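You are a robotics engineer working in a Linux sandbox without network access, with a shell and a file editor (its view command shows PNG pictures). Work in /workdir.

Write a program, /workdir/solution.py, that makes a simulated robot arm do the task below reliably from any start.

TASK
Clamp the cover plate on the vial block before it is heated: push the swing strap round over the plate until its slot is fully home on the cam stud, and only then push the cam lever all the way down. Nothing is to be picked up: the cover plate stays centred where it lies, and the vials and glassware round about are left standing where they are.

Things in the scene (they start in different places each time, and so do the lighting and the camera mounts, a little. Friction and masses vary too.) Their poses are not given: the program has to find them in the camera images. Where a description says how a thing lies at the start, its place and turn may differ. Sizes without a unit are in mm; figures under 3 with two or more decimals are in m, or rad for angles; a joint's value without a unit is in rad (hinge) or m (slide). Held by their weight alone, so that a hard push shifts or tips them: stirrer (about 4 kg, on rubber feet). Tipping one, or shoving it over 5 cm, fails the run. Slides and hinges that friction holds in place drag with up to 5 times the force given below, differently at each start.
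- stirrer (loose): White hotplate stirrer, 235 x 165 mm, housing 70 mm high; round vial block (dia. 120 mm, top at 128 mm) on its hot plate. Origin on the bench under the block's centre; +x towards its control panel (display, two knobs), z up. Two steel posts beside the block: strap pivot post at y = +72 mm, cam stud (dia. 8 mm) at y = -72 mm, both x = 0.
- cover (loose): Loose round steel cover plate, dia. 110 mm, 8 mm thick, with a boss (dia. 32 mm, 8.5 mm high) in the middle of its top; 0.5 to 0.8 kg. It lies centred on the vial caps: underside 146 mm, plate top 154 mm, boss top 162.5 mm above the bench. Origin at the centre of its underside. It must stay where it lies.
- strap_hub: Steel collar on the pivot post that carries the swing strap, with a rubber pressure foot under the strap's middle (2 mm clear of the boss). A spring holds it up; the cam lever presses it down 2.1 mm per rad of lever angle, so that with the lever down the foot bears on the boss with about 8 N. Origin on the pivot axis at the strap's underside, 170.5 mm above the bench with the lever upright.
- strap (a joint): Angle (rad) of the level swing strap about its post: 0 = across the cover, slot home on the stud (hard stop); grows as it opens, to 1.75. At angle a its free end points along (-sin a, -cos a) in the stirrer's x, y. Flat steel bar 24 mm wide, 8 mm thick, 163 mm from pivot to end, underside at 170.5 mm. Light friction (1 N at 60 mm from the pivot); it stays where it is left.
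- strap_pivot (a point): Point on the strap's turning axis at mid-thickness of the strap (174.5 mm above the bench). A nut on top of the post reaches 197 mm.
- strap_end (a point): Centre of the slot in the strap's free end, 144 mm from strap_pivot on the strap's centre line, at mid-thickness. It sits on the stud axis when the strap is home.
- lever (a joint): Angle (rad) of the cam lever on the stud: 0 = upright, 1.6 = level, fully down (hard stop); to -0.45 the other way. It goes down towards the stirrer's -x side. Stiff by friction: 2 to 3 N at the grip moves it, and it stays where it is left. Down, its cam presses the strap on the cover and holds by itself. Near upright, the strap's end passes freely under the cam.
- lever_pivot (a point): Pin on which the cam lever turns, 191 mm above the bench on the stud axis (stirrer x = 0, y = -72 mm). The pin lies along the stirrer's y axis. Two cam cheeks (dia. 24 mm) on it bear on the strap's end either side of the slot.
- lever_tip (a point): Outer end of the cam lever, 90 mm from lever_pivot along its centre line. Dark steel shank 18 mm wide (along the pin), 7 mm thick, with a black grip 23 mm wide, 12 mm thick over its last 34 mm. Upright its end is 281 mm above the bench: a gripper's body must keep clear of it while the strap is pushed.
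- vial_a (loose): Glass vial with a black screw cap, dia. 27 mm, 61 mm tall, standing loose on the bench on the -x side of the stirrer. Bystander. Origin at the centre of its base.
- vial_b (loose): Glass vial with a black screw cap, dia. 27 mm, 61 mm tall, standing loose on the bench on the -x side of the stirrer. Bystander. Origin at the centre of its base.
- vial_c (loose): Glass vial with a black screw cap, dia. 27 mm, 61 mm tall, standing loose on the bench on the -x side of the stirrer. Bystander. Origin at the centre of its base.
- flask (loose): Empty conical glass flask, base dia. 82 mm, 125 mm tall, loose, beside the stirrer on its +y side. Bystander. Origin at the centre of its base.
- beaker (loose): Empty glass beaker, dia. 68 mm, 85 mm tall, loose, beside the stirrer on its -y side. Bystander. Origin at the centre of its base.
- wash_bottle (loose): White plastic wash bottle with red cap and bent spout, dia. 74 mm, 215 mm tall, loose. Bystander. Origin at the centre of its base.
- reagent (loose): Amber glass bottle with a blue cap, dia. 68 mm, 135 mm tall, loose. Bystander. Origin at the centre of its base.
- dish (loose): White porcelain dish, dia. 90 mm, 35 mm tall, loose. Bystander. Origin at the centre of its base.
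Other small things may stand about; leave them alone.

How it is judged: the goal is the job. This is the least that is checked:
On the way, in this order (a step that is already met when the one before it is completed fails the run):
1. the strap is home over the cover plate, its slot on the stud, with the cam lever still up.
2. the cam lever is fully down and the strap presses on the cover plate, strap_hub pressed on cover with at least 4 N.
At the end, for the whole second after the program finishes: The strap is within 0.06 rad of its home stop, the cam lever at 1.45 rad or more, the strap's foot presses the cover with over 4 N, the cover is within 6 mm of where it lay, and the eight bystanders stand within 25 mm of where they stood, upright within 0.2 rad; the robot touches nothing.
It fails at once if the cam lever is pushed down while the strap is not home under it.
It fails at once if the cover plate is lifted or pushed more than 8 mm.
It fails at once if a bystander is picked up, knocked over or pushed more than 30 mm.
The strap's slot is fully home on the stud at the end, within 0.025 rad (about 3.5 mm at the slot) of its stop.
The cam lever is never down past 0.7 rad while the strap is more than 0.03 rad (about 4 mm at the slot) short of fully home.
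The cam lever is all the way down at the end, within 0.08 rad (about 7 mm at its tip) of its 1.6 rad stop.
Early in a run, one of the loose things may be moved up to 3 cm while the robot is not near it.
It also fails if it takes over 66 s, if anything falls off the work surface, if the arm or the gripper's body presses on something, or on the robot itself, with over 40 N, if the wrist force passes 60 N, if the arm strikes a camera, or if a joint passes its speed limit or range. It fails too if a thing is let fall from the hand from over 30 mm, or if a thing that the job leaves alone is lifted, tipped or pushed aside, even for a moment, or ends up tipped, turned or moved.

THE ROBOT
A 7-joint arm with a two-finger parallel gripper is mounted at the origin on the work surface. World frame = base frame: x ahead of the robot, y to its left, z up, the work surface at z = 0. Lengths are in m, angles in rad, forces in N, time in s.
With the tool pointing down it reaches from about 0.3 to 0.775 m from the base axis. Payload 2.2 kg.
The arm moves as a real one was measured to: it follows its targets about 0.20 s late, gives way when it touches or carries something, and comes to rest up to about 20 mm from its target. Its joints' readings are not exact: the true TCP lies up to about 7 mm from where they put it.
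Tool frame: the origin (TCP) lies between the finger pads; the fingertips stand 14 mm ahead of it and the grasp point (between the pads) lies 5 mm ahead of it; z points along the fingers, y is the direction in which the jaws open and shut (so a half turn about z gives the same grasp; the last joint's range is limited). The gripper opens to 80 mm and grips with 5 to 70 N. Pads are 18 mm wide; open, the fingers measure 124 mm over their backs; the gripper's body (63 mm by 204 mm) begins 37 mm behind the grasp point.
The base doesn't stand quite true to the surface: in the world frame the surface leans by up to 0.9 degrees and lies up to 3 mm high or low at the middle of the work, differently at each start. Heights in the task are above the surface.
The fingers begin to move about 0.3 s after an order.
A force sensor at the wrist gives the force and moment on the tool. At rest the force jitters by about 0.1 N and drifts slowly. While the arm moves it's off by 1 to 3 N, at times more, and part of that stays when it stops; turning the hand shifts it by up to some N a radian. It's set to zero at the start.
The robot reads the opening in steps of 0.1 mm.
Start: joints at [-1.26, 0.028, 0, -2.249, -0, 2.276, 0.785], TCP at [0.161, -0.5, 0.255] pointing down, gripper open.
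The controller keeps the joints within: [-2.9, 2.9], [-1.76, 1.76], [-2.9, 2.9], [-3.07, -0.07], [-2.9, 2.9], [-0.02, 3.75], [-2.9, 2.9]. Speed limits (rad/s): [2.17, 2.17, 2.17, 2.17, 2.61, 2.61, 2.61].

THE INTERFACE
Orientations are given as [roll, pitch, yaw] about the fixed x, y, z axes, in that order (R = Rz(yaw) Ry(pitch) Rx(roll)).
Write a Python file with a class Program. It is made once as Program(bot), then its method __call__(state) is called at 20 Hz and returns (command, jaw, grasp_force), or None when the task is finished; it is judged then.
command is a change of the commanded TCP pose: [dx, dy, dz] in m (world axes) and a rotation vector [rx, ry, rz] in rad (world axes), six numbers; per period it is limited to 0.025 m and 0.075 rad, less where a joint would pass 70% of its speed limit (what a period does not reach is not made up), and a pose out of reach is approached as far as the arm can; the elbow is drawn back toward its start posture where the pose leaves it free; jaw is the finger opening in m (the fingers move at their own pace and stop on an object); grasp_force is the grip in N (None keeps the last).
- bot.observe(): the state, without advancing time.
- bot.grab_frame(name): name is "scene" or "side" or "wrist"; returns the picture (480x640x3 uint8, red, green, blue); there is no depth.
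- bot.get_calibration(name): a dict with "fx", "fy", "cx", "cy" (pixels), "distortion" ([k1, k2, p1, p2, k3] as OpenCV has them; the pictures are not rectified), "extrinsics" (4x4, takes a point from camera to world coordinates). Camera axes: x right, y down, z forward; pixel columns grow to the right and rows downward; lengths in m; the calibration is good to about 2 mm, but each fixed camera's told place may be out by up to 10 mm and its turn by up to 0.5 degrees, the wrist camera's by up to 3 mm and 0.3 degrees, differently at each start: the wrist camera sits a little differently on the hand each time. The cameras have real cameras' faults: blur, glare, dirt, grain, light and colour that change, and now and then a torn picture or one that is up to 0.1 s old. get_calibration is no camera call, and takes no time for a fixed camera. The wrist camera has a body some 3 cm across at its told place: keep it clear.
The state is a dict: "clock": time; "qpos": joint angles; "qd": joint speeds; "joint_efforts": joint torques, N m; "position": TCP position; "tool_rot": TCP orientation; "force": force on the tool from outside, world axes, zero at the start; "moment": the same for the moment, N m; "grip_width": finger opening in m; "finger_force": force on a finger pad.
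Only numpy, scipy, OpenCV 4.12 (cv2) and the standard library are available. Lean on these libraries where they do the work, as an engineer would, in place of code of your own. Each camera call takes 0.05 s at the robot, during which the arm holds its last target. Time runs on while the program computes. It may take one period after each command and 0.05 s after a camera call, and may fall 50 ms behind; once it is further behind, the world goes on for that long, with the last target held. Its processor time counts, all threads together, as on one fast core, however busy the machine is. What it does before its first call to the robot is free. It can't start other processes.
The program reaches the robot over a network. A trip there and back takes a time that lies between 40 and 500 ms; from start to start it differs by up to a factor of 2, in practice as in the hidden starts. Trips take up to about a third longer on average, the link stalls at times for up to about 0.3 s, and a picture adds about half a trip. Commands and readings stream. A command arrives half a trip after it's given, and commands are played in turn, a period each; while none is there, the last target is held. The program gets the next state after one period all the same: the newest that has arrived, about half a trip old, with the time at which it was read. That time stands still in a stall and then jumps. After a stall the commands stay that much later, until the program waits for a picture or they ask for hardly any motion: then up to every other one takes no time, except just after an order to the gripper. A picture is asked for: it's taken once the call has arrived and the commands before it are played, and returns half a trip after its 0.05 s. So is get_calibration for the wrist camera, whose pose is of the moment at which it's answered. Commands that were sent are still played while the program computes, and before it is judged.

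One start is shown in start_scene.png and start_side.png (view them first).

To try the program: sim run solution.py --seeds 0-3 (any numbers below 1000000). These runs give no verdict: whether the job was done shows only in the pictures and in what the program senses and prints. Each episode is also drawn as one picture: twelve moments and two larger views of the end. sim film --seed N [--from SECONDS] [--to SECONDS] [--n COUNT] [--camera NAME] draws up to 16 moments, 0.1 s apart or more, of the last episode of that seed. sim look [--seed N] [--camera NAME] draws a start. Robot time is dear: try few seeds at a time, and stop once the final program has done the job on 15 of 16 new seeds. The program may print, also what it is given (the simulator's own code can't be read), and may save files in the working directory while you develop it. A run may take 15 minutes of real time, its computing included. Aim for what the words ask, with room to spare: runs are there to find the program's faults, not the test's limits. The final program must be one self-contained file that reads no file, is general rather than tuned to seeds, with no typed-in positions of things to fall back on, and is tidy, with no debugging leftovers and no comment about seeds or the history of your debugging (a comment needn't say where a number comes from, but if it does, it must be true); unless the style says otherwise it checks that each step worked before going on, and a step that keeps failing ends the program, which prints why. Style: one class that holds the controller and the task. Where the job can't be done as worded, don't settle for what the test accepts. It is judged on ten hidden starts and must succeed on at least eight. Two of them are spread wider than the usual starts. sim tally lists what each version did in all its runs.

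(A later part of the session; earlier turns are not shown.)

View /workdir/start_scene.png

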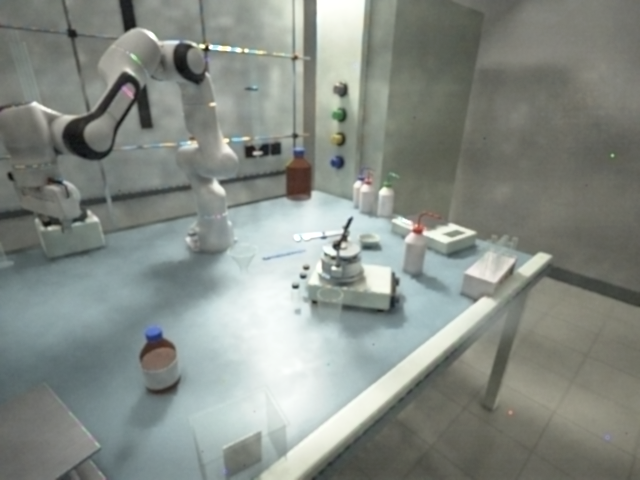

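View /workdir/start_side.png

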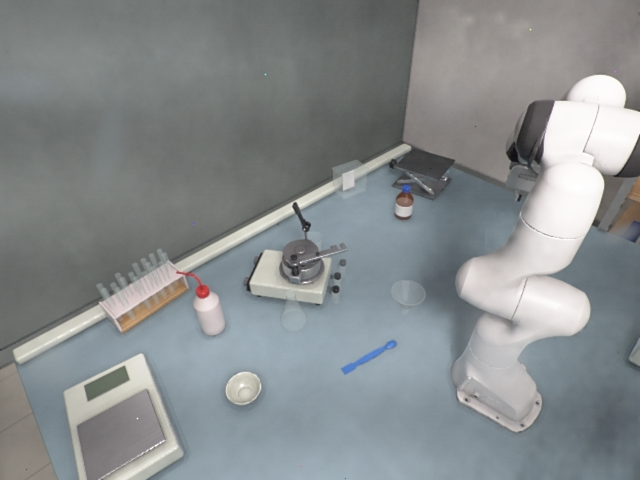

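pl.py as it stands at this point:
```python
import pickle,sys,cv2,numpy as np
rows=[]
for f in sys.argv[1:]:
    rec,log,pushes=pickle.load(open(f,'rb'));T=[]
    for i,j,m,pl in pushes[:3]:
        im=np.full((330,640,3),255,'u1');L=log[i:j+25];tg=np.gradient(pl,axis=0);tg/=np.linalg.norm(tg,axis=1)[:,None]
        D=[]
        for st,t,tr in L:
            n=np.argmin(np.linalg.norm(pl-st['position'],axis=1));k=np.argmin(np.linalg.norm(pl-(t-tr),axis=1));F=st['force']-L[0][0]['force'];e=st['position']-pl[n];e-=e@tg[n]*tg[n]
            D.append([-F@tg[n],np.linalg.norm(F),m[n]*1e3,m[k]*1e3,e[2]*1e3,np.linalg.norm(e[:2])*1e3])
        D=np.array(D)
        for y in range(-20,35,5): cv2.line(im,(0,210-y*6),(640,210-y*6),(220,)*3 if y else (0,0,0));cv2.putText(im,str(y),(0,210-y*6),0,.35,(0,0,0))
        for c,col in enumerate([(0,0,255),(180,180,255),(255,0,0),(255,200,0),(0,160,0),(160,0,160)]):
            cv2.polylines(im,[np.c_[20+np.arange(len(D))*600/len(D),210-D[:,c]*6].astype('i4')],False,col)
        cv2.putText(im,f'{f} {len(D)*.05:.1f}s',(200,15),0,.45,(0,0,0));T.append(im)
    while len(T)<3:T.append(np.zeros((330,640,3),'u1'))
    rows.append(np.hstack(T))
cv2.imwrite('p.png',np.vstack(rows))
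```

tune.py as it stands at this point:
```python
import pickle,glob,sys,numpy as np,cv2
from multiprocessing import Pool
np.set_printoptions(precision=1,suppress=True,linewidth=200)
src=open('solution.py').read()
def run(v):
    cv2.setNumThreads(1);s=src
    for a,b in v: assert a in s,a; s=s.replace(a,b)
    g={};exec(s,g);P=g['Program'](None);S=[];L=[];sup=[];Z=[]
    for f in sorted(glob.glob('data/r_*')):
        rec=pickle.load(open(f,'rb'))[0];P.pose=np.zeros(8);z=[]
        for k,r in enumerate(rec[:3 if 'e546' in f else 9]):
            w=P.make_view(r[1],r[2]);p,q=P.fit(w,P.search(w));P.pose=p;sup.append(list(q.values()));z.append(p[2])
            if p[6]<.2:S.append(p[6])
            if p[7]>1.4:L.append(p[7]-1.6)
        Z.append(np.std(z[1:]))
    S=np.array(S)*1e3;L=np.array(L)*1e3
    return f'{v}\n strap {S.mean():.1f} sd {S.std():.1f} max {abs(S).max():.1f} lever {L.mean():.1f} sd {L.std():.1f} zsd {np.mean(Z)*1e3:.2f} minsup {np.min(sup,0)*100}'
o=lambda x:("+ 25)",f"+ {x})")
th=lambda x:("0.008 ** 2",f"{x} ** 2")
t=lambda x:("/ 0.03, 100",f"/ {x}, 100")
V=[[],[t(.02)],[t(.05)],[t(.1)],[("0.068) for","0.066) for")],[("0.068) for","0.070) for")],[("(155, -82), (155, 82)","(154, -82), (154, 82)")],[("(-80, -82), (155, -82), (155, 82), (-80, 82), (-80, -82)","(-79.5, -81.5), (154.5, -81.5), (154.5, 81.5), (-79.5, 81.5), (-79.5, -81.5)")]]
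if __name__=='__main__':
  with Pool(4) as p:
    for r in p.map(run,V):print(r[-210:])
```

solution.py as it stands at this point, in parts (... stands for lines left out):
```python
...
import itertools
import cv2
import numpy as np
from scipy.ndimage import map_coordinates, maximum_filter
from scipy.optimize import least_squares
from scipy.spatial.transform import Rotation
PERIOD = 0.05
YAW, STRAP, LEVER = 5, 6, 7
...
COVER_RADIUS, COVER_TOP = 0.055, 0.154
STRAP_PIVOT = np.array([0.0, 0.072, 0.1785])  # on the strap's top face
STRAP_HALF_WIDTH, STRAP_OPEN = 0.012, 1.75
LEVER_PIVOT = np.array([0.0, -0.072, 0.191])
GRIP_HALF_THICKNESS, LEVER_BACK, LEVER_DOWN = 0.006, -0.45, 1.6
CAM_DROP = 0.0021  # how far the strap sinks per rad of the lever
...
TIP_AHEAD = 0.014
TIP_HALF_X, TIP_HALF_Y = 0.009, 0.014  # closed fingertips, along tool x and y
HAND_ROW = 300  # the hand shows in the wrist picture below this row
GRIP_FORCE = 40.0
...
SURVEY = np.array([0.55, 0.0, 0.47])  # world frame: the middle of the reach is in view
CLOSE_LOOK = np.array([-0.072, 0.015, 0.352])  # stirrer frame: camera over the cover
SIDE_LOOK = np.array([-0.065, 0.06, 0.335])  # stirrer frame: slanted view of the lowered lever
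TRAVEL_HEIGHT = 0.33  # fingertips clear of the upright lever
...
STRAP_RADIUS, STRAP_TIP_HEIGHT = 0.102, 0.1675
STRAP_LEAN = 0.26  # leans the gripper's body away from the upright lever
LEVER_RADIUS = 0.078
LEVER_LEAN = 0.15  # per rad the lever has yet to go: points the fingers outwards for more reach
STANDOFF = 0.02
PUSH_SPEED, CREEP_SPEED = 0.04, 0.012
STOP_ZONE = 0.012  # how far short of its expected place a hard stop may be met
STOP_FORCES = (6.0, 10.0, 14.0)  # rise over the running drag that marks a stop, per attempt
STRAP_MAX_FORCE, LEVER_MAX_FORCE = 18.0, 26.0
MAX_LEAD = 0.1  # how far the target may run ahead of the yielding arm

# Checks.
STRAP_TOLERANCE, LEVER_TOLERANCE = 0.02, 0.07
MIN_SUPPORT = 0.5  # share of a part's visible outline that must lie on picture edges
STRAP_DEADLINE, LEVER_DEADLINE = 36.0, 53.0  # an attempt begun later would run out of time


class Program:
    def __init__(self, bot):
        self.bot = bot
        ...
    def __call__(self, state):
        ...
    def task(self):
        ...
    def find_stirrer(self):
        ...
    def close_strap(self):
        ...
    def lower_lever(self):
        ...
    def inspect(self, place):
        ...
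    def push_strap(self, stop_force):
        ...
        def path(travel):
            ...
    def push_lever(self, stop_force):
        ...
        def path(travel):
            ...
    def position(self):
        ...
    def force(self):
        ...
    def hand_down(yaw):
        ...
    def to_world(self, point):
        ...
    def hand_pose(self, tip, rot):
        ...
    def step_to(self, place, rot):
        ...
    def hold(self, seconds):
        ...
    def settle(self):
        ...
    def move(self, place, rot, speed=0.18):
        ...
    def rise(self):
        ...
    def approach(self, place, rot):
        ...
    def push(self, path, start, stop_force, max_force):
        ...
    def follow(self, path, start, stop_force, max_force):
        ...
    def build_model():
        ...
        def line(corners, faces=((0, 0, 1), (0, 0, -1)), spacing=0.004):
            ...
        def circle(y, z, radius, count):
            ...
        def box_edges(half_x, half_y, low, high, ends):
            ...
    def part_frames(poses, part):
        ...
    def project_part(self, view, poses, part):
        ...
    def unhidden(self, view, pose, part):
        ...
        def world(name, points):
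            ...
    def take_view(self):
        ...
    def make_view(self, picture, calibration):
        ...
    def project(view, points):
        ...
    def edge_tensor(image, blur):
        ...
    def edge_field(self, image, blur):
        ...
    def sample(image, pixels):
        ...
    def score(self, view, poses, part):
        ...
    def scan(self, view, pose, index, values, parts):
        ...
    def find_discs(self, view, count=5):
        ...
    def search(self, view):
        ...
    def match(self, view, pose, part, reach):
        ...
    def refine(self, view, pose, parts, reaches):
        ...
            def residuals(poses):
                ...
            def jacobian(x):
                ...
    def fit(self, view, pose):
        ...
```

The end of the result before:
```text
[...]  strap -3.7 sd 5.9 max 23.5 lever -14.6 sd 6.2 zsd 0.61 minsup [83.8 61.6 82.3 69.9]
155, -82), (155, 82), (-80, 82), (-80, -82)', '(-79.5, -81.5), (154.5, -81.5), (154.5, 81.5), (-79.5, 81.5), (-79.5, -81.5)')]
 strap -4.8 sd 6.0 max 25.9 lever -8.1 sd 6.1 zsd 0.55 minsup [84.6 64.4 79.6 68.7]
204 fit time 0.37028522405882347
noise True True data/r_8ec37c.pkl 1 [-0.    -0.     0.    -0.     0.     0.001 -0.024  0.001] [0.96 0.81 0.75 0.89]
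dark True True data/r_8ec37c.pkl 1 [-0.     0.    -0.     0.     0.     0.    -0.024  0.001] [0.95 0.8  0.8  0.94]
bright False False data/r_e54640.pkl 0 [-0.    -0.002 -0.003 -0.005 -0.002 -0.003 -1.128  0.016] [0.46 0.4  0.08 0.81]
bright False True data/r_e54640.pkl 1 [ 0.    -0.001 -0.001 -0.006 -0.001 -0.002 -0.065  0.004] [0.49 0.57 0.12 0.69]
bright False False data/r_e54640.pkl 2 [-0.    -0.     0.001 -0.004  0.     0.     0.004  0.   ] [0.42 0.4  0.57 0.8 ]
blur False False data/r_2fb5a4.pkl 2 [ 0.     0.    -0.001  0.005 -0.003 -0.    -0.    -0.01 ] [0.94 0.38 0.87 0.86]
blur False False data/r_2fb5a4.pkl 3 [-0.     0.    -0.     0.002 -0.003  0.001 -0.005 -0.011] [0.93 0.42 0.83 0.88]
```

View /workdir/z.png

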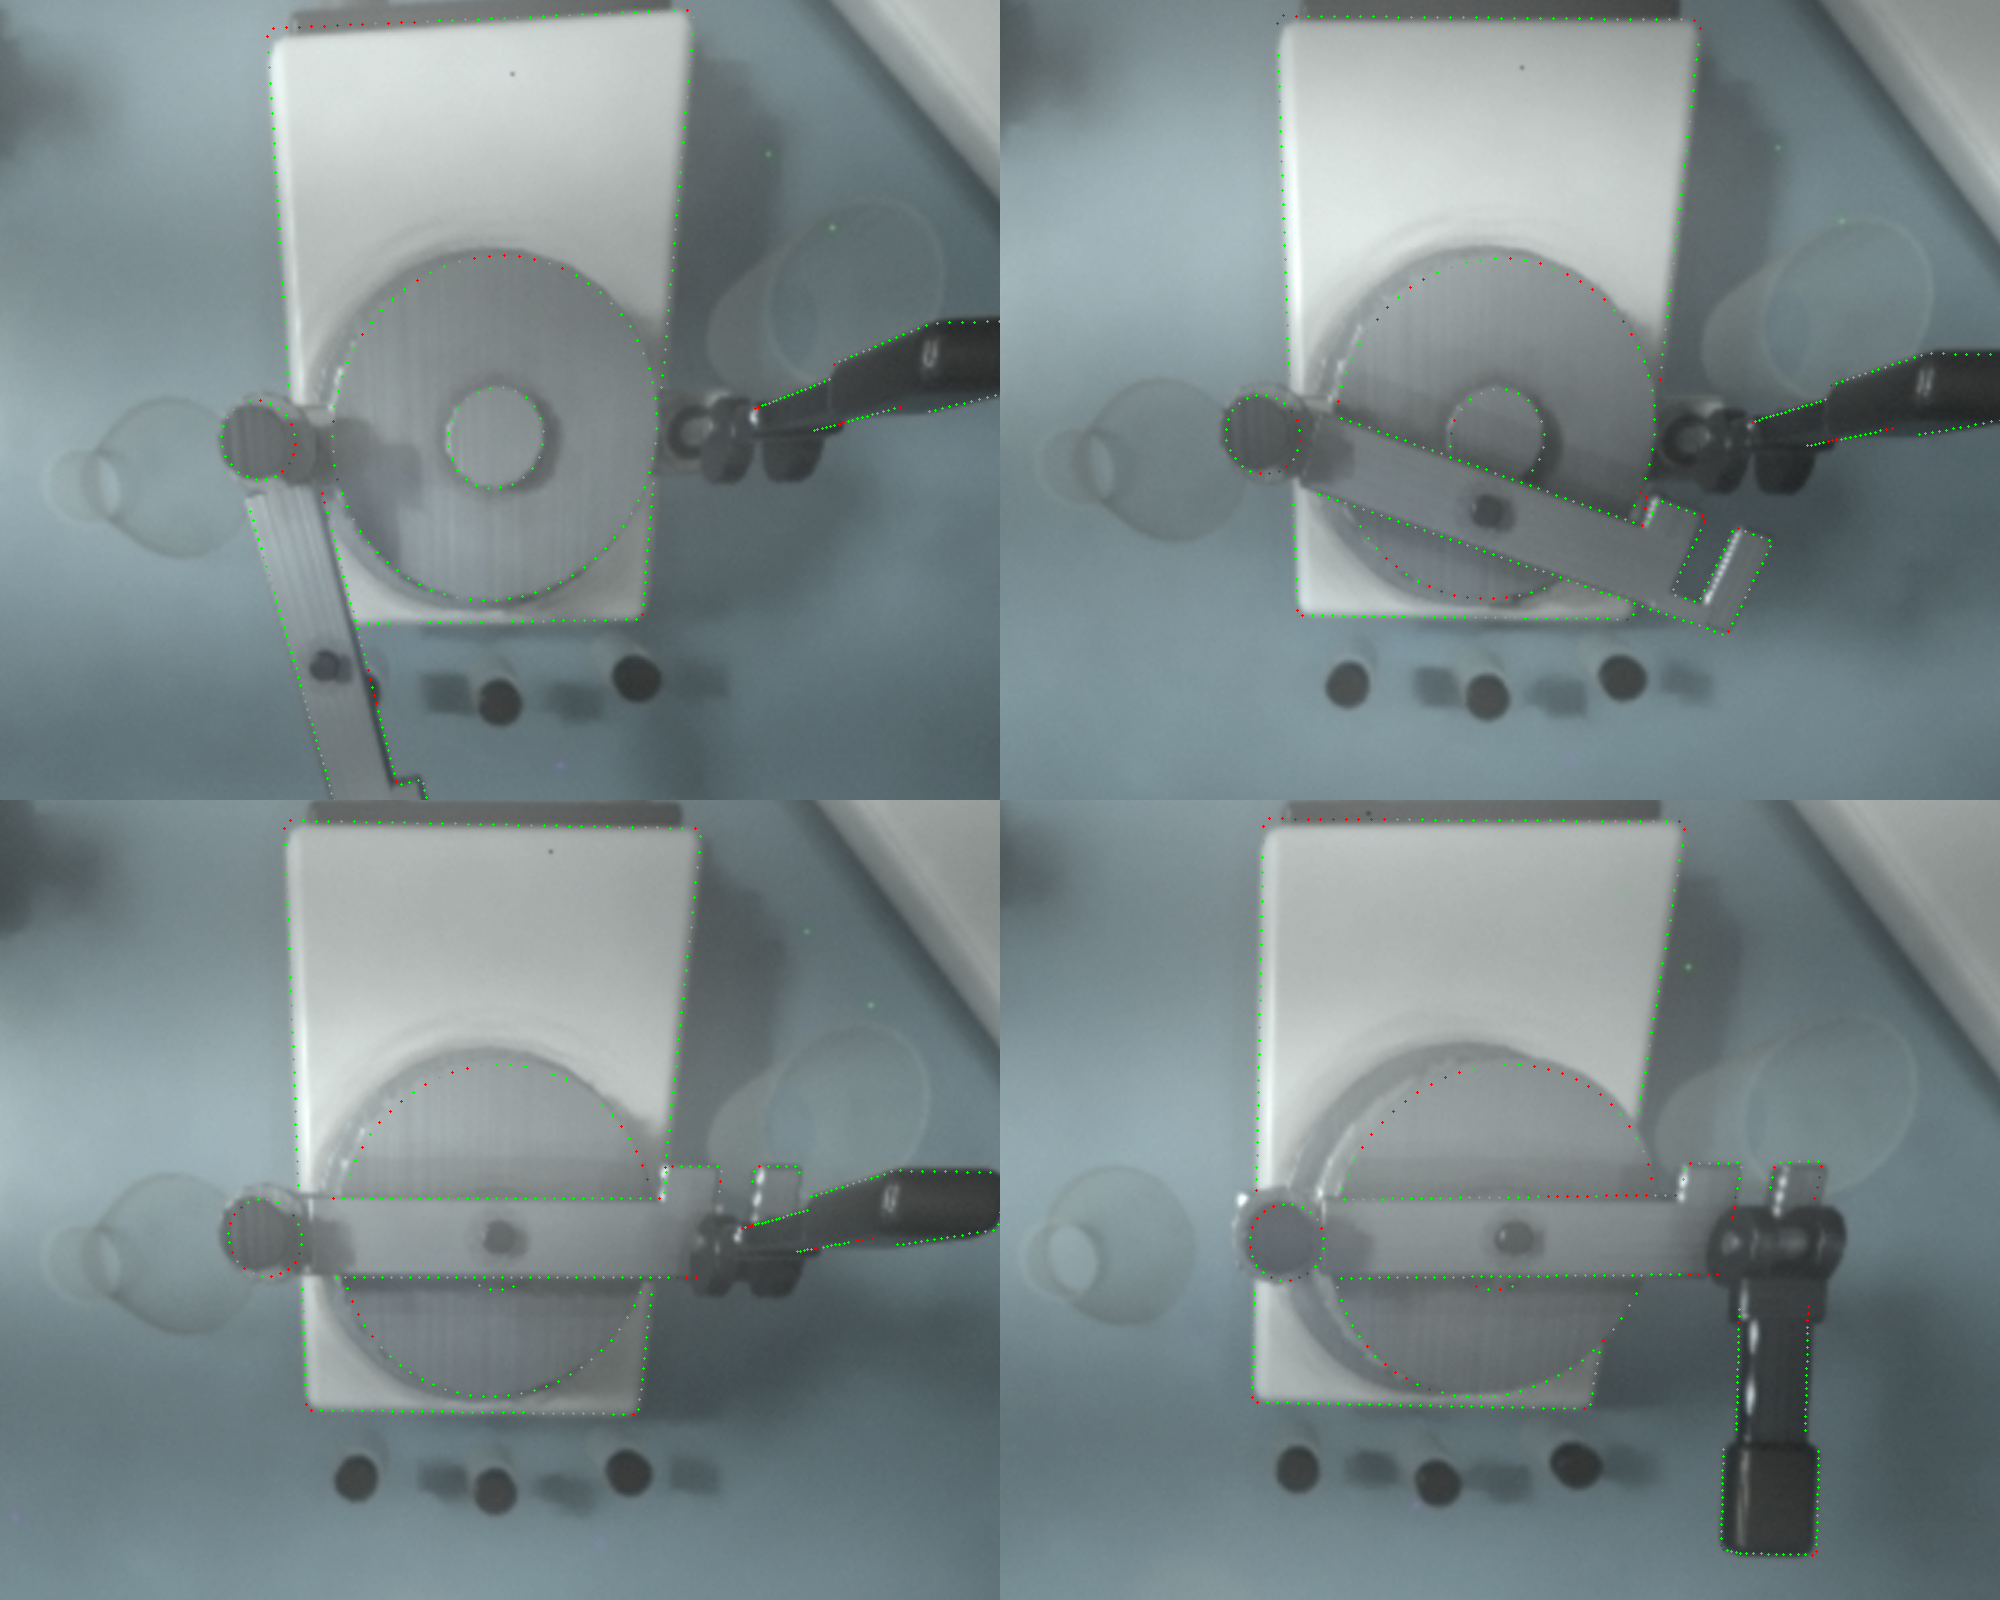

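```bash
cd /workdir; python3 - <<'E'
s=open('tune.py').read()
i=s.index('V=[[]');j=s.index('if __name__')
s=s[:i]+'''h=lambda z:("0.068) for",f"{z}) for")
f=lambda x:("(155, -82), (155, 82)",f"({x}, -82), ({x}, 82)")
n=("0.197, 0.011, 12","0.197, 0.011, 24");c=("COVER_RADIUS, 36","COVER_RADIUS, 54")
V=[[t(a),h(z),f(x)]+e for a in(.06,.12) for z,x in((.066,155),(.066,154),(.065,154)) for e in([],[n,c])]
'''+s[j:]
open('tune.py','w').write(s)
E
OMP_NUM_THREADS=1 python3 tune.py
```

```text
[('/ 0.03, 100', '/ 0.06, 100'), ('0.068) for', '0.066) for'), ('(155, -82), (155, 82)', '(155, -82), (155, 82)')]
 strap -4.6 sd 4.9 max 20.8 lever -7.3 sd 6.7 zsd 0.48 minsup [82.9 74.7 79.4 68.7]
2), (155, 82)', '(155, -82), (155, 82)'), ('0.197, 0.011, 12', '0.197, 0.011, 24'), ('COVER_RADIUS, 36', 'COVER_RADIUS, 54')]
 strap -4.4 sd 5.0 max 19.0 lever -10.1 sd 6.8 zsd 0.55 minsup [83.8 74.7 82.3 69.9]
[('/ 0.03, 100', '/ 0.06, 100'), ('0.068) for', '0.066) for'), ('(155, -82), (155, 82)', '(154, -82), (154, 82)')]
 strap -4.8 sd 4.7 max 19.0 lever -4.7 sd 6.2 zsd 0.56 minsup [82.1 75.  81.6 69.9]
82), (155, 82)', '(154, -82), (154, 82)'), ('0.197, 0.011, 12', '0.197, 0.011, 24'), ('COVER_RADIUS, 36', 'COVER_RADIUS, 54')]
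 strap -4.9 sd 4.9 max 19.2 lever -7.7 sd 7.0 zsd 0.56 minsup [82.9 75.3 81.6 69.9]
[('/ 0.03, 100', '/ 0.06, 100'), ('0.068) for', '0.065) for'), ('(155, -82), (155, 82)', '(154, -82), (154, 82)')]
 strap -5.8 sd 4.4 max 19.3 lever 0.2 sd 6.2 zsd 0.60 minsup [81.2 72.9 80.  69.9]
82), (155, 82)', '(154, -82), (154, 82)'), ('0.197, 0.011, 12', '0.197, 0.011, 24'), ('COVER_RADIUS, 36', 'COVER_RADIUS, 54')]
 strap -5.2 sd 4.5 max 19.2 lever -3.3 sd 6.3 zsd 0.60 minsup [82.1 76.  80.2 69.9]
[('/ 0.03, 100', '/ 0.12, 100'), ('0.068) for', '0.066) for'), ('(155, -82), (155, 82)', '(155, -82), (155, 82)')]
 strap -4.4 sd 4.3 max 17.3 lever -6.9 sd 6.6 zsd 0.53 minsup [83.7 74.  81.2 68.7]
2), (155, 82)', '(155, -82), (155, 82)'), ('0.197, 0.011, 12', '0.197, 0.011, 24'), ('COVER_RADIUS, 36', 'COVER_RADIUS, 54')]
 strap -4.2 sd 5.0 max 17.8 lever -10.2 sd 6.7 zsd 0.56 minsup [82.9 74.  80.2 69.9]
[('/ 0.03, 100', '/ 0.12, 100'), ('0.068) for', '0.066) for'), ('(155, -82), (155, 82)', '(154, -82), (154, 82)')]
 strap -5.2 sd 4.4 max 17.3 lever -4.6 sd 6.8 zsd 0.56 minsup [82.9 72.9 80.  69.9]
82), (155, 82)', '(154, -82), (154, 82)'), ('0.197, 0.011, 12', '0.197, 0.011, 24'), ('COVER_RADIUS, 36', 'COVER_RADIUS, 54')]
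 strap -5.4 sd 4.6 max 17.7 lever -8.3 sd 6.3 zsd 0.57 minsup [82.9 75.3 81.2 69.9]
[('/ 0.03, 100', '/ 0.12, 100'), ('0.068) for', '0.065) for'), ('(155, -82), (155, 82)', '(154, -82), (154, 82)')]
 strap -5.5 sd 4.2 max 17.5 lever 0.2 sd 5.2 zsd 0.61 minsup [75.2 72.9 80.2 69.9]
82), (155, 82)', '(154, -82), (154, 82)'), ('0.197, 0.011, 12', '0.197, 0.011, 24'), ('COVER_RADIUS, 36', 'COVER_RADIUS, 54')]
 strap -5.4 sd 4.4 max 17.5 lever -3.7 sd 6.7 zsd 0.59 minsup [82.9 75.7 80.6 69.9]
```

```bash
cd /workdir; sed -i 's|/ 0.03, 100|/ 0.08, 100|; s|0.068) for|0.066) for|; s|MIN_SUPPORT = 0.5 |MIN_SUPPORT = 0.45 |; s|(6.0, 10.0, 14.0)|(6.0, 9.0, 12.0)|' solution.py
(cat solution.py wrap.txt; sed -n '/^B2=Program/,$p' dev2.py) > dev3.py; sim run dev3.py --seeds 115; python3 pl.py $(ls -t data/r_* | head -1) data/r_2fb5a4.pkl; cat solution.py; awk 'length>100' solution.py
```

View /workdir/p.png

```text
seed 115: ran (53.17 s, 1.87 s of it while the program computed)
  peaks (forces smoothed over 0.04 s; joint_speed as a share of its limit): {'wrist_N': 14.23, 'joint_speed': 0.4}
  printed:
    3.0 [ 0.6574  0.0597 -0.007  -0.0166  0.0142  0.5327  0.9474 -0.1431] 0.88 0.86 0.94 0.93
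    5.1 [ 0.6542  0.0636 -0.0054 -0.0143  0.011   0.5326  0.9506 -0.1447] 0.84 0.84 0.94 0.93
    12.8 push (True, np.float64(-0.011963114318137999)) end travel mm -8.7 dF [-1.4313  1.0022  0.2537]
    16.4 [ 0.654   0.0639 -0.0043 -0.0131  0.0107  0.5305  0.3015 -0.1462] 0.86 0.82 0.96 0.89
    26.0 push (True, np.float64(0.0032488390219357483)) end travel mm 4.2 dF [-12.3663  -1.4825   2.3505]
    30.0 [ 0.6542  0.0644 -0.0052 -0.0124  0.0094  0.5301 -0.0077 -0.1451] 0.85 0.85 0.96 0.93
    38.2 push (True, np.float64(-0.01102222594161345)) end travel mm -6.0 dF [2.0267 0.1057 0.991 ]
    40.6 [ 0.6528  0.0639 -0.0028 -0.0154  0.0135  0.5281 -0.0039  1.2665] 0.87 0.73 0.91 0.87
    48.6 push (True, np.float64(-0.0020117232225956017)) end travel mm -1.5 dF [-6.1107  1.0207 12.9069]
    51.2 [ 0.6531  0.0641 -0.0041 -0.0124  0.0118  0.5299 -0.002   1.5908] 0.92 0.74 0.92 0.90
    Clamped at 51.2 s: strap -0.002 rad, lever 1.591 rad.
    saved 6fd7b7
seed 115 drawn, picture: /workdir/pics/film_16_115.png
1 run
"""Clamp the cover plate on the vial block: swing the strap home, then push the cam lever down.

An edge model of the stirrer and its clamp is fitted to wrist camera pictures. The closed
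fingers then push the strap and the lever along their arcs until the wrist sensor feels the
hard stop, and a new picture checks each step.

Lengths are in m. The stirrer frame has its origin on the bench under the block, x towards the
control panel and z up. A "pose" is [x, y, z, roll, pitch, yaw, strap angle, lever angle].
"""
import itertools

import cv2
import numpy as np
from scipy.ndimage import map_coordinates, maximum_filter
from scipy.optimize import least_squares
from scipy.spatial.transform import Rotation

PERIOD = 0.05
YAW, STRAP, LEVER = 5, 6, 7

# Stirrer and clamp.
COVER_RADIUS, COVER_TOP = 0.055, 0.154
STRAP_PIVOT = np.array([0.0, 0.072, 0.1785])  # on the strap's top face
STRAP_HALF_WIDTH, STRAP_OPEN = 0.012, 1.75
LEVER_PIVOT = np.array([0.0, -0.072, 0.191])
GRIP_HALF_THICKNESS, LEVER_BACK, LEVER_DOWN = 0.006, -0.45, 1.6
CAM_DROP = 0.0021  # how far the strap sinks per rad of the lever

# Hand.
TIP_AHEAD = 0.014
TIP_HALF_X, TIP_HALF_Y = 0.009, 0.014  # closed fingertips, along tool x and y
HAND_ROW = 300  # the hand shows in the wrist picture below this row
GRIP_FORCE = 40.0

# Places of the TCP.
SURVEY = np.array([0.55, 0.0, 0.47])  # world frame: the middle of the reach is in view
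CLOSE_LOOK = np.array([-0.072, 0.015, 0.352])  # stirrer frame: camera over the cover
SIDE_LOOK = np.array([-0.065, 0.06, 0.335])  # stirrer frame: slanted view of the lowered lever
TRAVEL_HEIGHT = 0.33  # fingertips clear of the upright lever

# Pushes.
STRAP_RADIUS, STRAP_TIP_HEIGHT = 0.102, 0.1675
STRAP_LEAN = 0.26  # leans the gripper's body away from the upright lever
LEVER_RADIUS = 0.078
LEVER_LEAN = 0.15  # per rad the lever has yet to go: points the fingers outwards for more reach
STANDOFF = 0.02
PUSH_SPEED, CREEP_SPEED = 0.04, 0.012
STOP_ZONE = 0.012  # how far short of its expected place a hard stop may be met
STOP_FORCES = (6.0, 9.0, 12.0)  # rise over the running drag that marks a stop, per attempt
STRAP_MAX_FORCE, LEVER_MAX_FORCE = 18.0, 26.0
MAX_LEAD = 0.1  # how far the target may run ahead of the yielding arm

# Checks.
STRAP_TOLERANCE, LEVER_TOLERANCE = 0.02, 0.07
MIN_SUPPORT = 0.45  # share of a part's visible outline that must lie on picture edges
STRAP_DEADLINE, LEVER_DEADLINE = 36.0, 53.0  # an attempt begun later would run out of time


class Program:
    def __init__(self, bot):
        self.bot = bot
        self.model = self.build_model()
        self.state = None
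        self.target = self.target_rot = None  # commanded TCP pose
        self.trim = np.zeros(3)  # added to a wanted position to make up for the arm's sag
        self.pose = np.zeros(8)
        self.steps = self.task()

    def __call__(self, state):
        self.state = state
        try:
            command = next(self.steps, None)
        except RuntimeError as failure:
            print(f"Stopped at {state['clock']:.1f} s: {failure}")
            return None
        return None if command is None else (command, 0.0, GRIP_FORCE)

    # ------------------------------------------------------------------ task

    def task(self):
        self.target = self.position()
        self.target_rot = Rotation.from_euler("xyz", self.state["tool_rot"])
        yield from self.find_stirrer()
        yield from self.close_strap()
        yield from self.lower_lever()
        print(f"Clamped at {self.state['clock']:.1f} s: strap {self.pose[STRAP]:.3f} rad, "
              f"lever {self.pose[LEVER]:.3f} rad.")

    def find_stirrer(self):
        yield from self.move(self.target + [0.06, 0.04, 0.15], self.target_rot, speed=0.25)
        for shift in ([0, 0, 0], [0.06, 0.08, 0], [0.06, -0.08, 0]):
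            yield from self.move(SURVEY + shift, self.hand_down(0.0), speed=0.3)
            view = yield from self.take_view()
            pose, support = self.fit(view, self.search(view))
            if min(support["housing"], support["cover"]) >= MIN_SUPPORT:
                self.pose = pose
                yield from self.inspect(CLOSE_LOOK)
                return
        raise RuntimeError("the stirrer was not found in the wrist pictures")

    def close_strap(self):
        for stop_force in STOP_FORCES:
            if self.pose[LEVER] > 0.6:
                raise RuntimeError("the lever is not up, so the strap cannot pass under it")
            stopped = yield from self.push_strap(stop_force)
            yield from self.inspect(CLOSE_LOOK)
            if stopped and self.pose[STRAP] < STRAP_TOLERANCE:
                return
            if self.state["clock"] > STRAP_DEADLINE:
                break
        raise RuntimeError(f"the strap is not surely home (seen at {self.pose[STRAP]:.3f} rad)")

    def lower_lever(self):
        for stop_force in STOP_FORCES:
            stopped = yield from self.push_lever(stop_force)
            yield from self.inspect(SIDE_LOOK)
            if self.pose[STRAP] > STRAP_TOLERANCE:
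                raise RuntimeError(f"the strap has left home (seen at {self.pose[STRAP]:.3f} rad)")
            if stopped and self.pose[LEVER] > LEVER_DOWN - LEVER_TOLERANCE:
                return
            if self.state["clock"] > LEVER_DEADLINE:
                break
        raise RuntimeError(f"the lever is not surely down (seen at {self.pose[LEVER]:.3f} rad)")

    def inspect(self, place):
        """Update the pose from a picture taken at a place in the stirrer frame."""
        for shift in ([0, 0, 0], [0, 0.03, 0.01], [-0.02, -0.02, 0.02]):
            yield from self.move(self.to_world(place + shift), self.hand_down(self.pose[YAW]))
            view = yield from self.take_view()
            pose, support = self.fit(view, self.search(view))
            if min(support.values()) >= MIN_SUPPORT:
                self.pose = pose
                return
        raise RuntimeError(f"the clamp cannot be made out in the wrist pictures: {support}")

    def push_strap(self, stop_force):
        """Sweep the strap home with the back of the closed fingers. True if it met its stop."""
        def path(travel):
            angle = -travel / STRAP_RADIUS
            # The hand squares up ahead of the strap, so that its leading end misses the lever.
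            # While the strap is wide open, the trailing end is raised over the bystanders.
            turn = min(0.7 * angle ** 2, abs(angle))
            rot = (Rotation.from_euler("xyz", [-STRAP_LEAN, 0.15 * turn, -turn])
                   * self.hand_down(np.pi / 2))
            behind = [-STRAP_HALF_WIDTH - TIP_HALF_Y, -STRAP_RADIUS, 0]
            tip = STRAP_PIVOT + Rotation.from_euler("z", -angle).apply(behind)
            tip[2] = STRAP_TIP_HEIGHT
            return self.hand_pose(tip, rot)

        start = -self.pose[STRAP] * STRAP_RADIUS - STANDOFF
        return (yield from self.push(path, start, stop_force, STRAP_MAX_FORCE))

    def push_lever(self, stop_force):
        """Push the lever down with the edge of the fingertips. True if it met its stop."""
        first = self.pose[LEVER]
        contact = (first - LEVER_DOWN) * LEVER_RADIUS

        def path(travel):
            angle = LEVER_DOWN + max(travel, contact) / LEVER_RADIUS
            rot = Rotation.from_euler("y", LEVER_LEAN * (angle - LEVER_DOWN)) * self.hand_down(0.0)
            grip = Rotation.from_euler("y", -angle).apply([GRIP_HALF_THICKNESS, 0, LEVER_RADIUS])
            # The run-up is straight, and never from below: the body must clear the lever's end.
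            run_up = Rotation.from_euler("y", -max(first, 0.0)).apply([contact - travel, 0, 0])
            edge = LEVER_PIVOT + grip + (run_up if travel < contact else 0.0)
            return self.hand_pose(edge + rot.apply([TIP_HALF_X, 0, 0]), rot)

        # A lever that leans back overhangs the fingertips and needs more room.
        start = contact - STANDOFF - 0.02 * max(0.0, 0.2 - first)
        return (yield from self.push(path, start, stop_force, LEVER_MAX_FORCE))

    # ---------------------------------------------------------------- motion

    def position(self):
        return np.array(self.state["position"], float)

    def force(self):
        return np.array(self.state["force"], float)

    @staticmethod
    def hand_down(yaw):
        return Rotation.from_euler("xyz", [np.pi, 0.0, yaw])

    def to_world(self, point):
        return self.pose[:3] + Rotation.from_euler("xyz", self.pose[3:6]).apply(point)

    def hand_pose(self, tip, rot):
        """World TCP pose for a fingertip place and a hand turn given in the stirrer frame."""
        tcp = tip - rot.apply([0, 0, TIP_AHEAD])
        return self.to_world(tcp), Rotation.from_euler("xyz", self.pose[3:6]) * rot

    def step_to(self, place, rot):
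        """The command that takes the target to a wanted pose in one period."""
        target = place + self.trim
        command = np.r_[target - self.target, (rot * self.target_rot.inv()).as_rotvec()]
        self.target, self.target_rot = target, rot
        return command

    def hold(self, seconds):
        for _ in range(round(seconds / PERIOD)):
            yield np.zeros(6)

    def settle(self):
        """Wait until the commands are played and the readings show the arm at rest."""
        yield from self.hold(0.35)
        self.bot.get_calibration("wrist")  # is answered only after the commands before it
        yield from self.hold(0.1)

    def move(self, place, rot, speed=0.18):
        """Straight move at a mean speed, easing in and out."""
        origin, origin_rot = self.target - self.trim, self.target_rot
        turn = (rot * origin_rot.inv()).as_rotvec()
        seconds = max(np.linalg.norm(place - origin) / speed, np.linalg.norm(turn) / 0.8, 0.4)
        for u in np.linspace(0, 1, int(seconds / PERIOD) + 1)[1:]:
            u = u * u * (3 - 2 * u)
            yield self.step_to(origin + u * (place - origin),
                               Rotation.from_rotvec(u * turn) * origin_rot)

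    def rise(self):
        place = self.target - self.trim
        place[2] = max(place[2], TRAVEL_HEIGHT)
        yield from self.move(place, self.target_rot)

    def approach(self, place, rot):
        """Come down on a place from above, taking up the arm's sag. False if the way is blocked."""
        yield from self.move(np.r_[place[:2], TRAVEL_HEIGHT], rot)
        above = place + [0, 0, 0.035]
        yield from self.move(above, rot, speed=0.12)
        yield from self.settle()
        self.trim += above - self.position()
        rest = self.force()
        yield from self.move(place, rot, speed=0.04)
        yield from self.settle()
        return np.linalg.norm(self.force() - rest) < 5.0

    def push(self, path, start, stop_force, max_force):
        """Go to path(start), push along the path, back off and rise. True if a stop was felt."""
        stopped = False
        if (yield from self.approach(*path(start))):
            stopped, reached = yield from self.follow(path, start, stop_force, max_force)
            place, rot = path(reached - STANDOFF)
            lift = [0, 0, 0.012]  # the arm dips as it reverses
            yield from self.move(place + lift, rot, speed=0.06)
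        yield from self.rise()
        return stopped

    def follow(self, path, start, stop_force, max_force):
        """Follow path(travel) to a hard stop that is expected at travel 0.

        The hand creeps over the last stretch, and the stop counts as met when the force along
        the path rises well above the drag felt on the way. Returns whether it was met, and the
        travel that the hand reached.
        """
        marks = np.arange(start - 0.02, 0.03, 0.001)
        places = np.array([path(mark)[0] for mark in marks])
        tangents = np.gradient(places, axis=0)
        tangents /= np.linalg.norm(tangents, axis=1, keepdims=True)
        onward = tangents[np.argmin(abs(marks))]
        rest, travel, pace, loads, drags = self.force(), start, 0.0, [], {0: 0.0}
        while True:
            nearest = np.argmin(np.linalg.norm(places - self.position(), axis=1))
            reached, tangent = marks[nearest], tangents[nearest]
            force = self.force() - rest
            loads.append(-force @ tangent)
            load = np.median(loads[-3:])
            if reached < -STOP_ZONE:
                drags[nearest] = load
            elif load > np.median(list(drags.values())[-12:]) + stop_force:
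                yield from self.hold(0.3)
                return True, reached
            if np.linalg.norm(force) > max_force or travel - reached > MAX_LEAD or reached > 0.02:
                return False, reached

            error = places[nearest] - self.position()
            self.trim += 0.04 * (error - (error @ tangent) * tangent)
            self.trim = np.clip(self.trim, -0.025, 0.025)
            pace = min(pace + 0.1 * PERIOD, PUSH_SPEED, max(CREEP_SPEED, -reached - 0.003))
            travel += pace * PERIOD
            place, rot = path(min(travel, 0.0))
            yield self.step_to(place + max(travel, 0.0) * onward, rot)

    # ----------------------------------------------------------------- model

    @staticmethod
    def build_model():
        """Each part's outline in its own frame, as short segments (n, 2, 3).

        With each segment go the normals (n, 2, 3) of the faces that meet there: it is an
        outline edge when just one of them faces the camera.
        """
        def line(corners, faces=((0, 0, 1), (0, 0, -1)), spacing=0.004):
            segments = []
            for a, b in itertools.pairwise(np.array(corners, float)):
                count = max(2, round(np.linalg.norm(b - a) / spacing))
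                segments += itertools.pairwise(np.linspace(a, b, count + 1))
            return np.array(segments), np.tile(np.array(faces, float), (len(segments), 1, 1))

        def circle(y, z, radius, count):
            t = np.linspace(0, 2 * np.pi, count + 1)
            return line(np.c_[radius * np.cos(t), y + radius * np.sin(t), np.full_like(t, z)],
                        spacing=1.0)

        def box_edges(half_x, half_y, low, high, ends):
            edges = [line([(i * half_x, j * half_y, low), (i * half_x, j * half_y, high)],
                          ((i, 0, 0), (0, j, 0)), 0.002) for i in (-1, 1) for j in (-1, 1)]
            for i in (-1, 1) if ends else ():
                edges.append(line([(i * half_x, -half_y, high), (i * half_x, half_y, high)],
                                  ((i, 0, 0), (0, 0, 1)), 0.002))
                edges.append(line([(-half_x, i * half_y, high), (half_x, i * half_y, high)],
                                  ((0, i, 0), (0, 0, 1)), 0.002))
            return edges

        housing = [(-80, -82), (155, -82), (155, 82), (-80, 82), (-80, -82)]
        strap = [(12, -17), (12, -122), (21, -122), (21, -139), (-5, -139), (-5, -149),
                 (21, -149), (21, -163), (-12, -163), (-12, -17)]
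        parts = {
            "housing": [line([(x / 1e3, y / 1e3, 0.066) for x, y in housing], spacing=0.005)],
            "cover": [circle(0, COVER_TOP, COVER_RADIUS, 36), circle(0, 0.1625, 0.016, 12),
                      circle(STRAP_PIVOT[1], 0.197, 0.011, 12)],
            "strap": [line([(x / 1e3, y / 1e3, 0) for x, y in strap], spacing=0.003)],
            # The lever's edges are rounded, so its outline lies a little inside its sizes.
            "lever": box_edges(0.005, 0.0105, 0.058, 0.089, True)
            + box_edges(0.003, 0.008, 0.016, 0.054, False),
        }
        return {name: tuple(np.concatenate(a) for a in zip(*lines)) for name, lines in parts.items()}

    @staticmethod
    def part_frames(poses, part):
        """World rotations (m, 3, 3) and origins (m, 3) of a part at several poses."""
        rot, origin = Rotation.from_euler("xyz", poses[:, 3:6]), poses[:, :3]
        if part == "strap":
            origin = origin + rot.apply(STRAP_PIVOT - poses[:, [LEVER]] * [0, 0, CAM_DROP])
            rot = rot * Rotation.from_euler("z", -poses[:, [STRAP]])
        elif part == "lever":
            origin = origin + rot.apply(LEVER_PIVOT)
            rot = rot * Rotation.from_euler("y", -poses[:, [LEVER]])
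        return rot.as_matrix(), origin

    def project_part(self, view, poses, part):
        """Pixels (m, n, 2), unit normals (m, n, 2) and in-view flags (m, n) of an outline."""
        segments, faces = self.model[part]
        rot, origin = self.part_frames(np.atleast_2d(poses), part)
        ends = segments.reshape(-1, 3) @ rot.transpose(0, 2, 1) + origin[:, None]
        ends = self.project(view, ends).reshape(len(rot), -1, 2, 2)
        pixels, along = ends.mean(axis=2), ends[:, :, 1] - ends[:, :, 0]
        normals = along[..., ::-1] * [1, -1] / (np.linalg.norm(along, axis=-1)[..., None] + 1e-9)
        eye = np.einsum("mji,mj->mi", rot, view["eye"] - origin)
        facing = np.einsum("nfi,mni->mnf", faces, eye[:, None] - segments[:, 0])
        inside = ((pixels > 4) & (pixels < [635, HAND_ROW])).all(axis=-1)
        return pixels, normals, inside & (facing.prod(axis=-1) < 0)

    def unhidden(self, view, pose, part):
        """Flags the segments that nothing covers, taking the covering parts as level discs."""
        def world(name, points):
            rot, origin = self.part_frames(pose[None], name)
            return np.array(points) @ rot[0].T + origin[0]

        blockers = [
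            ("cover", [(0, 0, 0.09)], 0.072), ("cover", [(0, 0, COVER_TOP)], 0.057),
            ("cover", [(0, y, z) for y in (-0.072, 0.072) for z in (0.11, 0.15, 0.19)], 0.016),
            ("strap", [(0, -y, 0) for y in np.arange(0, 0.16, 0.01)], 0.015),
            ("lever", [(0, 0, z) for z in np.arange(0, 0.091, 0.01)], 0.014),
        ]
        points = world(part, self.model[part][0].mean(axis=1))
        rays = view["eye"] - points
        free = np.ones(len(points), bool)
        for name, centres, radius in blockers if part != "lever" else ():
            offsets = world(name, centres)[:, None] - points
            misses = offsets - rays * (offsets[..., 2] / rays[:, 2])[..., None]
            free &= ~((offsets[..., 2] > 0.005) & (np.linalg.norm(misses, axis=-1) < radius)).any(0)
        return free

    # ---------------------------------------------------------------- vision

    def take_view(self):
        yield from self.hold(0.55)
        picture = self.bot.grab_frame("wrist")
        return self.make_view(picture, self.bot.get_calibration("wrist"))

    def make_view(self, picture, calibration):
        matrix = np.array([[calibration["fx"], 0, calibration["cx"]],
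                           [0, calibration["fy"], calibration["cy"]], [0, 0, 1]])
        extrinsics = np.array(calibration["extrinsics"], float)
        picture = cv2.undistort(picture, matrix, np.array(calibration["distortion"], float))
        image = np.log(picture.astype(np.float32) + 25)  # evens out light and shade
        return {"eye": extrinsics[:3, 3], "projection": matrix @ extrinsics[:3, :3].T,
                "image": image, "grey": cv2.GaussianBlur(image.mean(axis=2), (0, 0), 1.0),
                "fine": self.edge_tensor(image, 0.7), "coarse": self.edge_field(image, 1.3)}

    @staticmethod
    def project(view, points):
        rays = (points - view["eye"]) @ view["projection"].T
        return rays[..., :2] / np.maximum(rays[..., 2:], 1e-3)

    @staticmethod
    def edge_tensor(image, blur):
        """Gradient products xx, xy and yy, averaged over the colours."""
        image = cv2.GaussianBlur(image, (0, 0), blur)
        gx = cv2.Sobel(image, cv2.CV_32F, 1, 0, scale=1 / 8)
        gy = cv2.Sobel(image, cv2.CV_32F, 0, 1, scale=1 / 8)
        return [cv2.transform(g, np.full((1, 3), 1 / 3)) for g in (gx * gx, gx * gy, gy * gy)]

    def edge_field(self, image, blur):
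        """Edge direction as a doubled-angle vector whose length levels off at 1 on clear edges."""
        xx, xy, yy = self.edge_tensor(image, blur)
        strength = xx + yy + 0.012 ** 2
        return (xx - yy) / strength, 2 * xy / strength

    @staticmethod
    def sample(image, pixels):
        return map_coordinates(image, [pixels[..., 1], pixels[..., 0]], order=1, mode="nearest")

    def score(self, view, poses, part):
        """How well a part's outline runs along picture edges, for each of several poses."""
        pixels, normals, seen = self.project_part(view, poses, part)
        nx, ny = normals[..., 0], normals[..., 1]
        cos2, sin2 = (self.sample(field, pixels) for field in view["coarse"])
        agreement = cos2 * (nx * nx - ny * ny) + sin2 * 2 * nx * ny
        return (agreement * seen).sum(axis=1) / np.sqrt(seen.sum(axis=1) + 1)

    def scan(self, view, pose, index, values, parts):
        """The best pose, and its score, when one entry is tried at each of `values`."""
        poses = np.tile(pose, (len(values), 1))
        poses[:, index] = values
        scores = sum(self.score(view, poses, part) for part in parts)
        return poses[np.argmax(scores)], scores.max()

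    def find_discs(self, view, count=5):
        """World x, y of the likeliest cover-sized discs at the height of the cover's top."""
        cell, half = (view["eye"][2] - COVER_TOP) / 200, 170
        corner = np.r_[view["eye"][:2] - half * cell, COVER_TOP] - view["eye"]
        warp = view["projection"] @ np.c_[[cell, 0, 0], [0, cell, 0], corner]
        plan = cv2.warpPerspective(view["image"][:HAND_ROW], warp, (2 * half, 2 * half),
                                   flags=cv2.INTER_LINEAR | cv2.WARP_INVERSE_MAP,
                                   borderMode=cv2.BORDER_REPLICATE)
        reach = int(COVER_RADIUS / cell) + 4
        y, x = np.mgrid[-reach:reach + 1, -reach:reach + 1]
        ring, angle = np.exp(-(np.hypot(x, y) - COVER_RADIUS / cell) ** 2), 2 * np.arctan2(y, x)
        cos2, sin2 = self.edge_field(plan, 1.0)
        votes = (cv2.filter2D(cos2, -1, ring * np.cos(angle))
                 + cv2.filter2D(sin2, -1, ring * np.sin(angle)))
        rows, columns = np.nonzero(votes == maximum_filter(votes, 7))
        best = np.argsort(-votes[rows, columns])[:count]
        return view["eye"][:2] + (np.c_[columns[best], rows[best]] - half) * cell

    def search(self, view):
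        """A rough pose: the best yaw at each disc in view, and at the last known place."""
        yaws = np.arange(-np.pi, np.pi, 0.03)
        found = [self.scan(view, np.r_[centre, self.pose[2:]], YAW, yaws, ("housing", "cover"))
                 for centre in [*self.find_discs(view), self.pose[:2]]]
        return max(found, key=lambda item: item[1])[0]

    def match(self, view, pose, part, reach):
        """Picture edges across a part's visible segments: indices, pixels, normals, found flags."""
        pixels, normals, seen = (a[0] for a in self.project_part(view, pose, part))
        index = np.flatnonzero(seen & self.unhidden(view, pose, part))
        pixels, normals = pixels[index], normals[index]
        shifts = np.arange(-reach, reach + 0.1, 0.25)
        probes = pixels[:, None] + shifts[:, None] * normals[:, None]
        xx, xy, yy = (self.sample(product, probes) for product in view["fine"])
        nx, ny = normals[:, :1], normals[:, 1:]
        across = xx * nx * nx + 2 * xy * nx * ny + yy * ny * ny
        peak = np.zeros_like(across, bool)
        peak[:, 1:-1] = (across[:, 1:-1] >= across[:, :-2]) & (across[:, 1:-1] > across[:, 2:])
        peak &= (across > 0.008 ** 2) & (across > 0.75 * (xx + yy))
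        if part == "housing":  # white, and its normals point inwards
            peak &= np.gradient(self.sample(view["grey"], probes), axis=1) > 0
        merit = peak * across ** 0.25 * np.exp(-(shifts / reach) ** 2)
        edges = probes[np.arange(len(index)), merit.argmax(axis=1)]
        return index, edges, normals, peak.any(axis=1)

    def refine(self, view, pose, parts, reaches):
        """Pull the parts' outlines onto the nearest picture edges, holding the bench near level."""
        for reach in reaches:
            matches = {part: self.match(view, pose, part, reach) for part in parts}

            def residuals(poses):
                # The tilt goes in as many small terms, which the robust loss cannot discount.
                rows = [np.tile(poses[:, 3:5] / 0.08, 100), (poses - pose) / 0.1]
                for part, (index, edges, normals, found) in matches.items():
                    pixels = self.project_part(view, poses, part)[0][:, index]
                    rows.append(((pixels - edges) * normals).sum(axis=-1)[:, found])
                return np.hstack(rows)

            def jacobian(x):
                rows = residuals(x + np.vstack([np.zeros(8), 1e-5 * np.eye(8)]))
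                return (rows[1:] - rows[0]).T / 1e-5

            pose = least_squares(lambda x: residuals(x[None])[0], pose, jacobian, loss="soft_l1",
                                 x_scale="jac", max_nfev=6).x
        return pose

    def fit(self, view, pose):
        """The full pose from a rough one, and the share of each outline that lies on edges."""
        pose = self.refine(view, pose, ("housing", "cover"), (8, 5, 3))
        pose = self.scan(view, pose, STRAP, np.arange(-0.04, STRAP_OPEN + 0.05, 0.01), ("strap",))[0]
        pose = self.refine(view, pose, ("housing", "cover", "strap"), (4, 3))
        angles = np.arange(LEVER_BACK - 0.04, LEVER_DOWN + 0.06, 0.015)
        pose = self.scan(view, pose, LEVER, angles, ("lever",))[0]
        pose = self.refine(view, pose, self.model, (5, 3, 2))
        found = {part: self.match(view, pose, part, 2)[3] for part in self.model}
        return pose, {part: float(flags.sum() / max(len(flags), 20)) for part, flags in found.items()}
        return {name: tuple(np.concatenate(a) for a in zip(*lines)) for name, lines in parts.items()}
        pose = self.scan(view, pose, STRAP, np.arange(-0.04, STRAP_OPEN + 0.05, 0.01), ("strap",))[0]
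        return pose, {part: float(flags.sum() / max(len(flags), 20)) for part, flags in found.items()}
```

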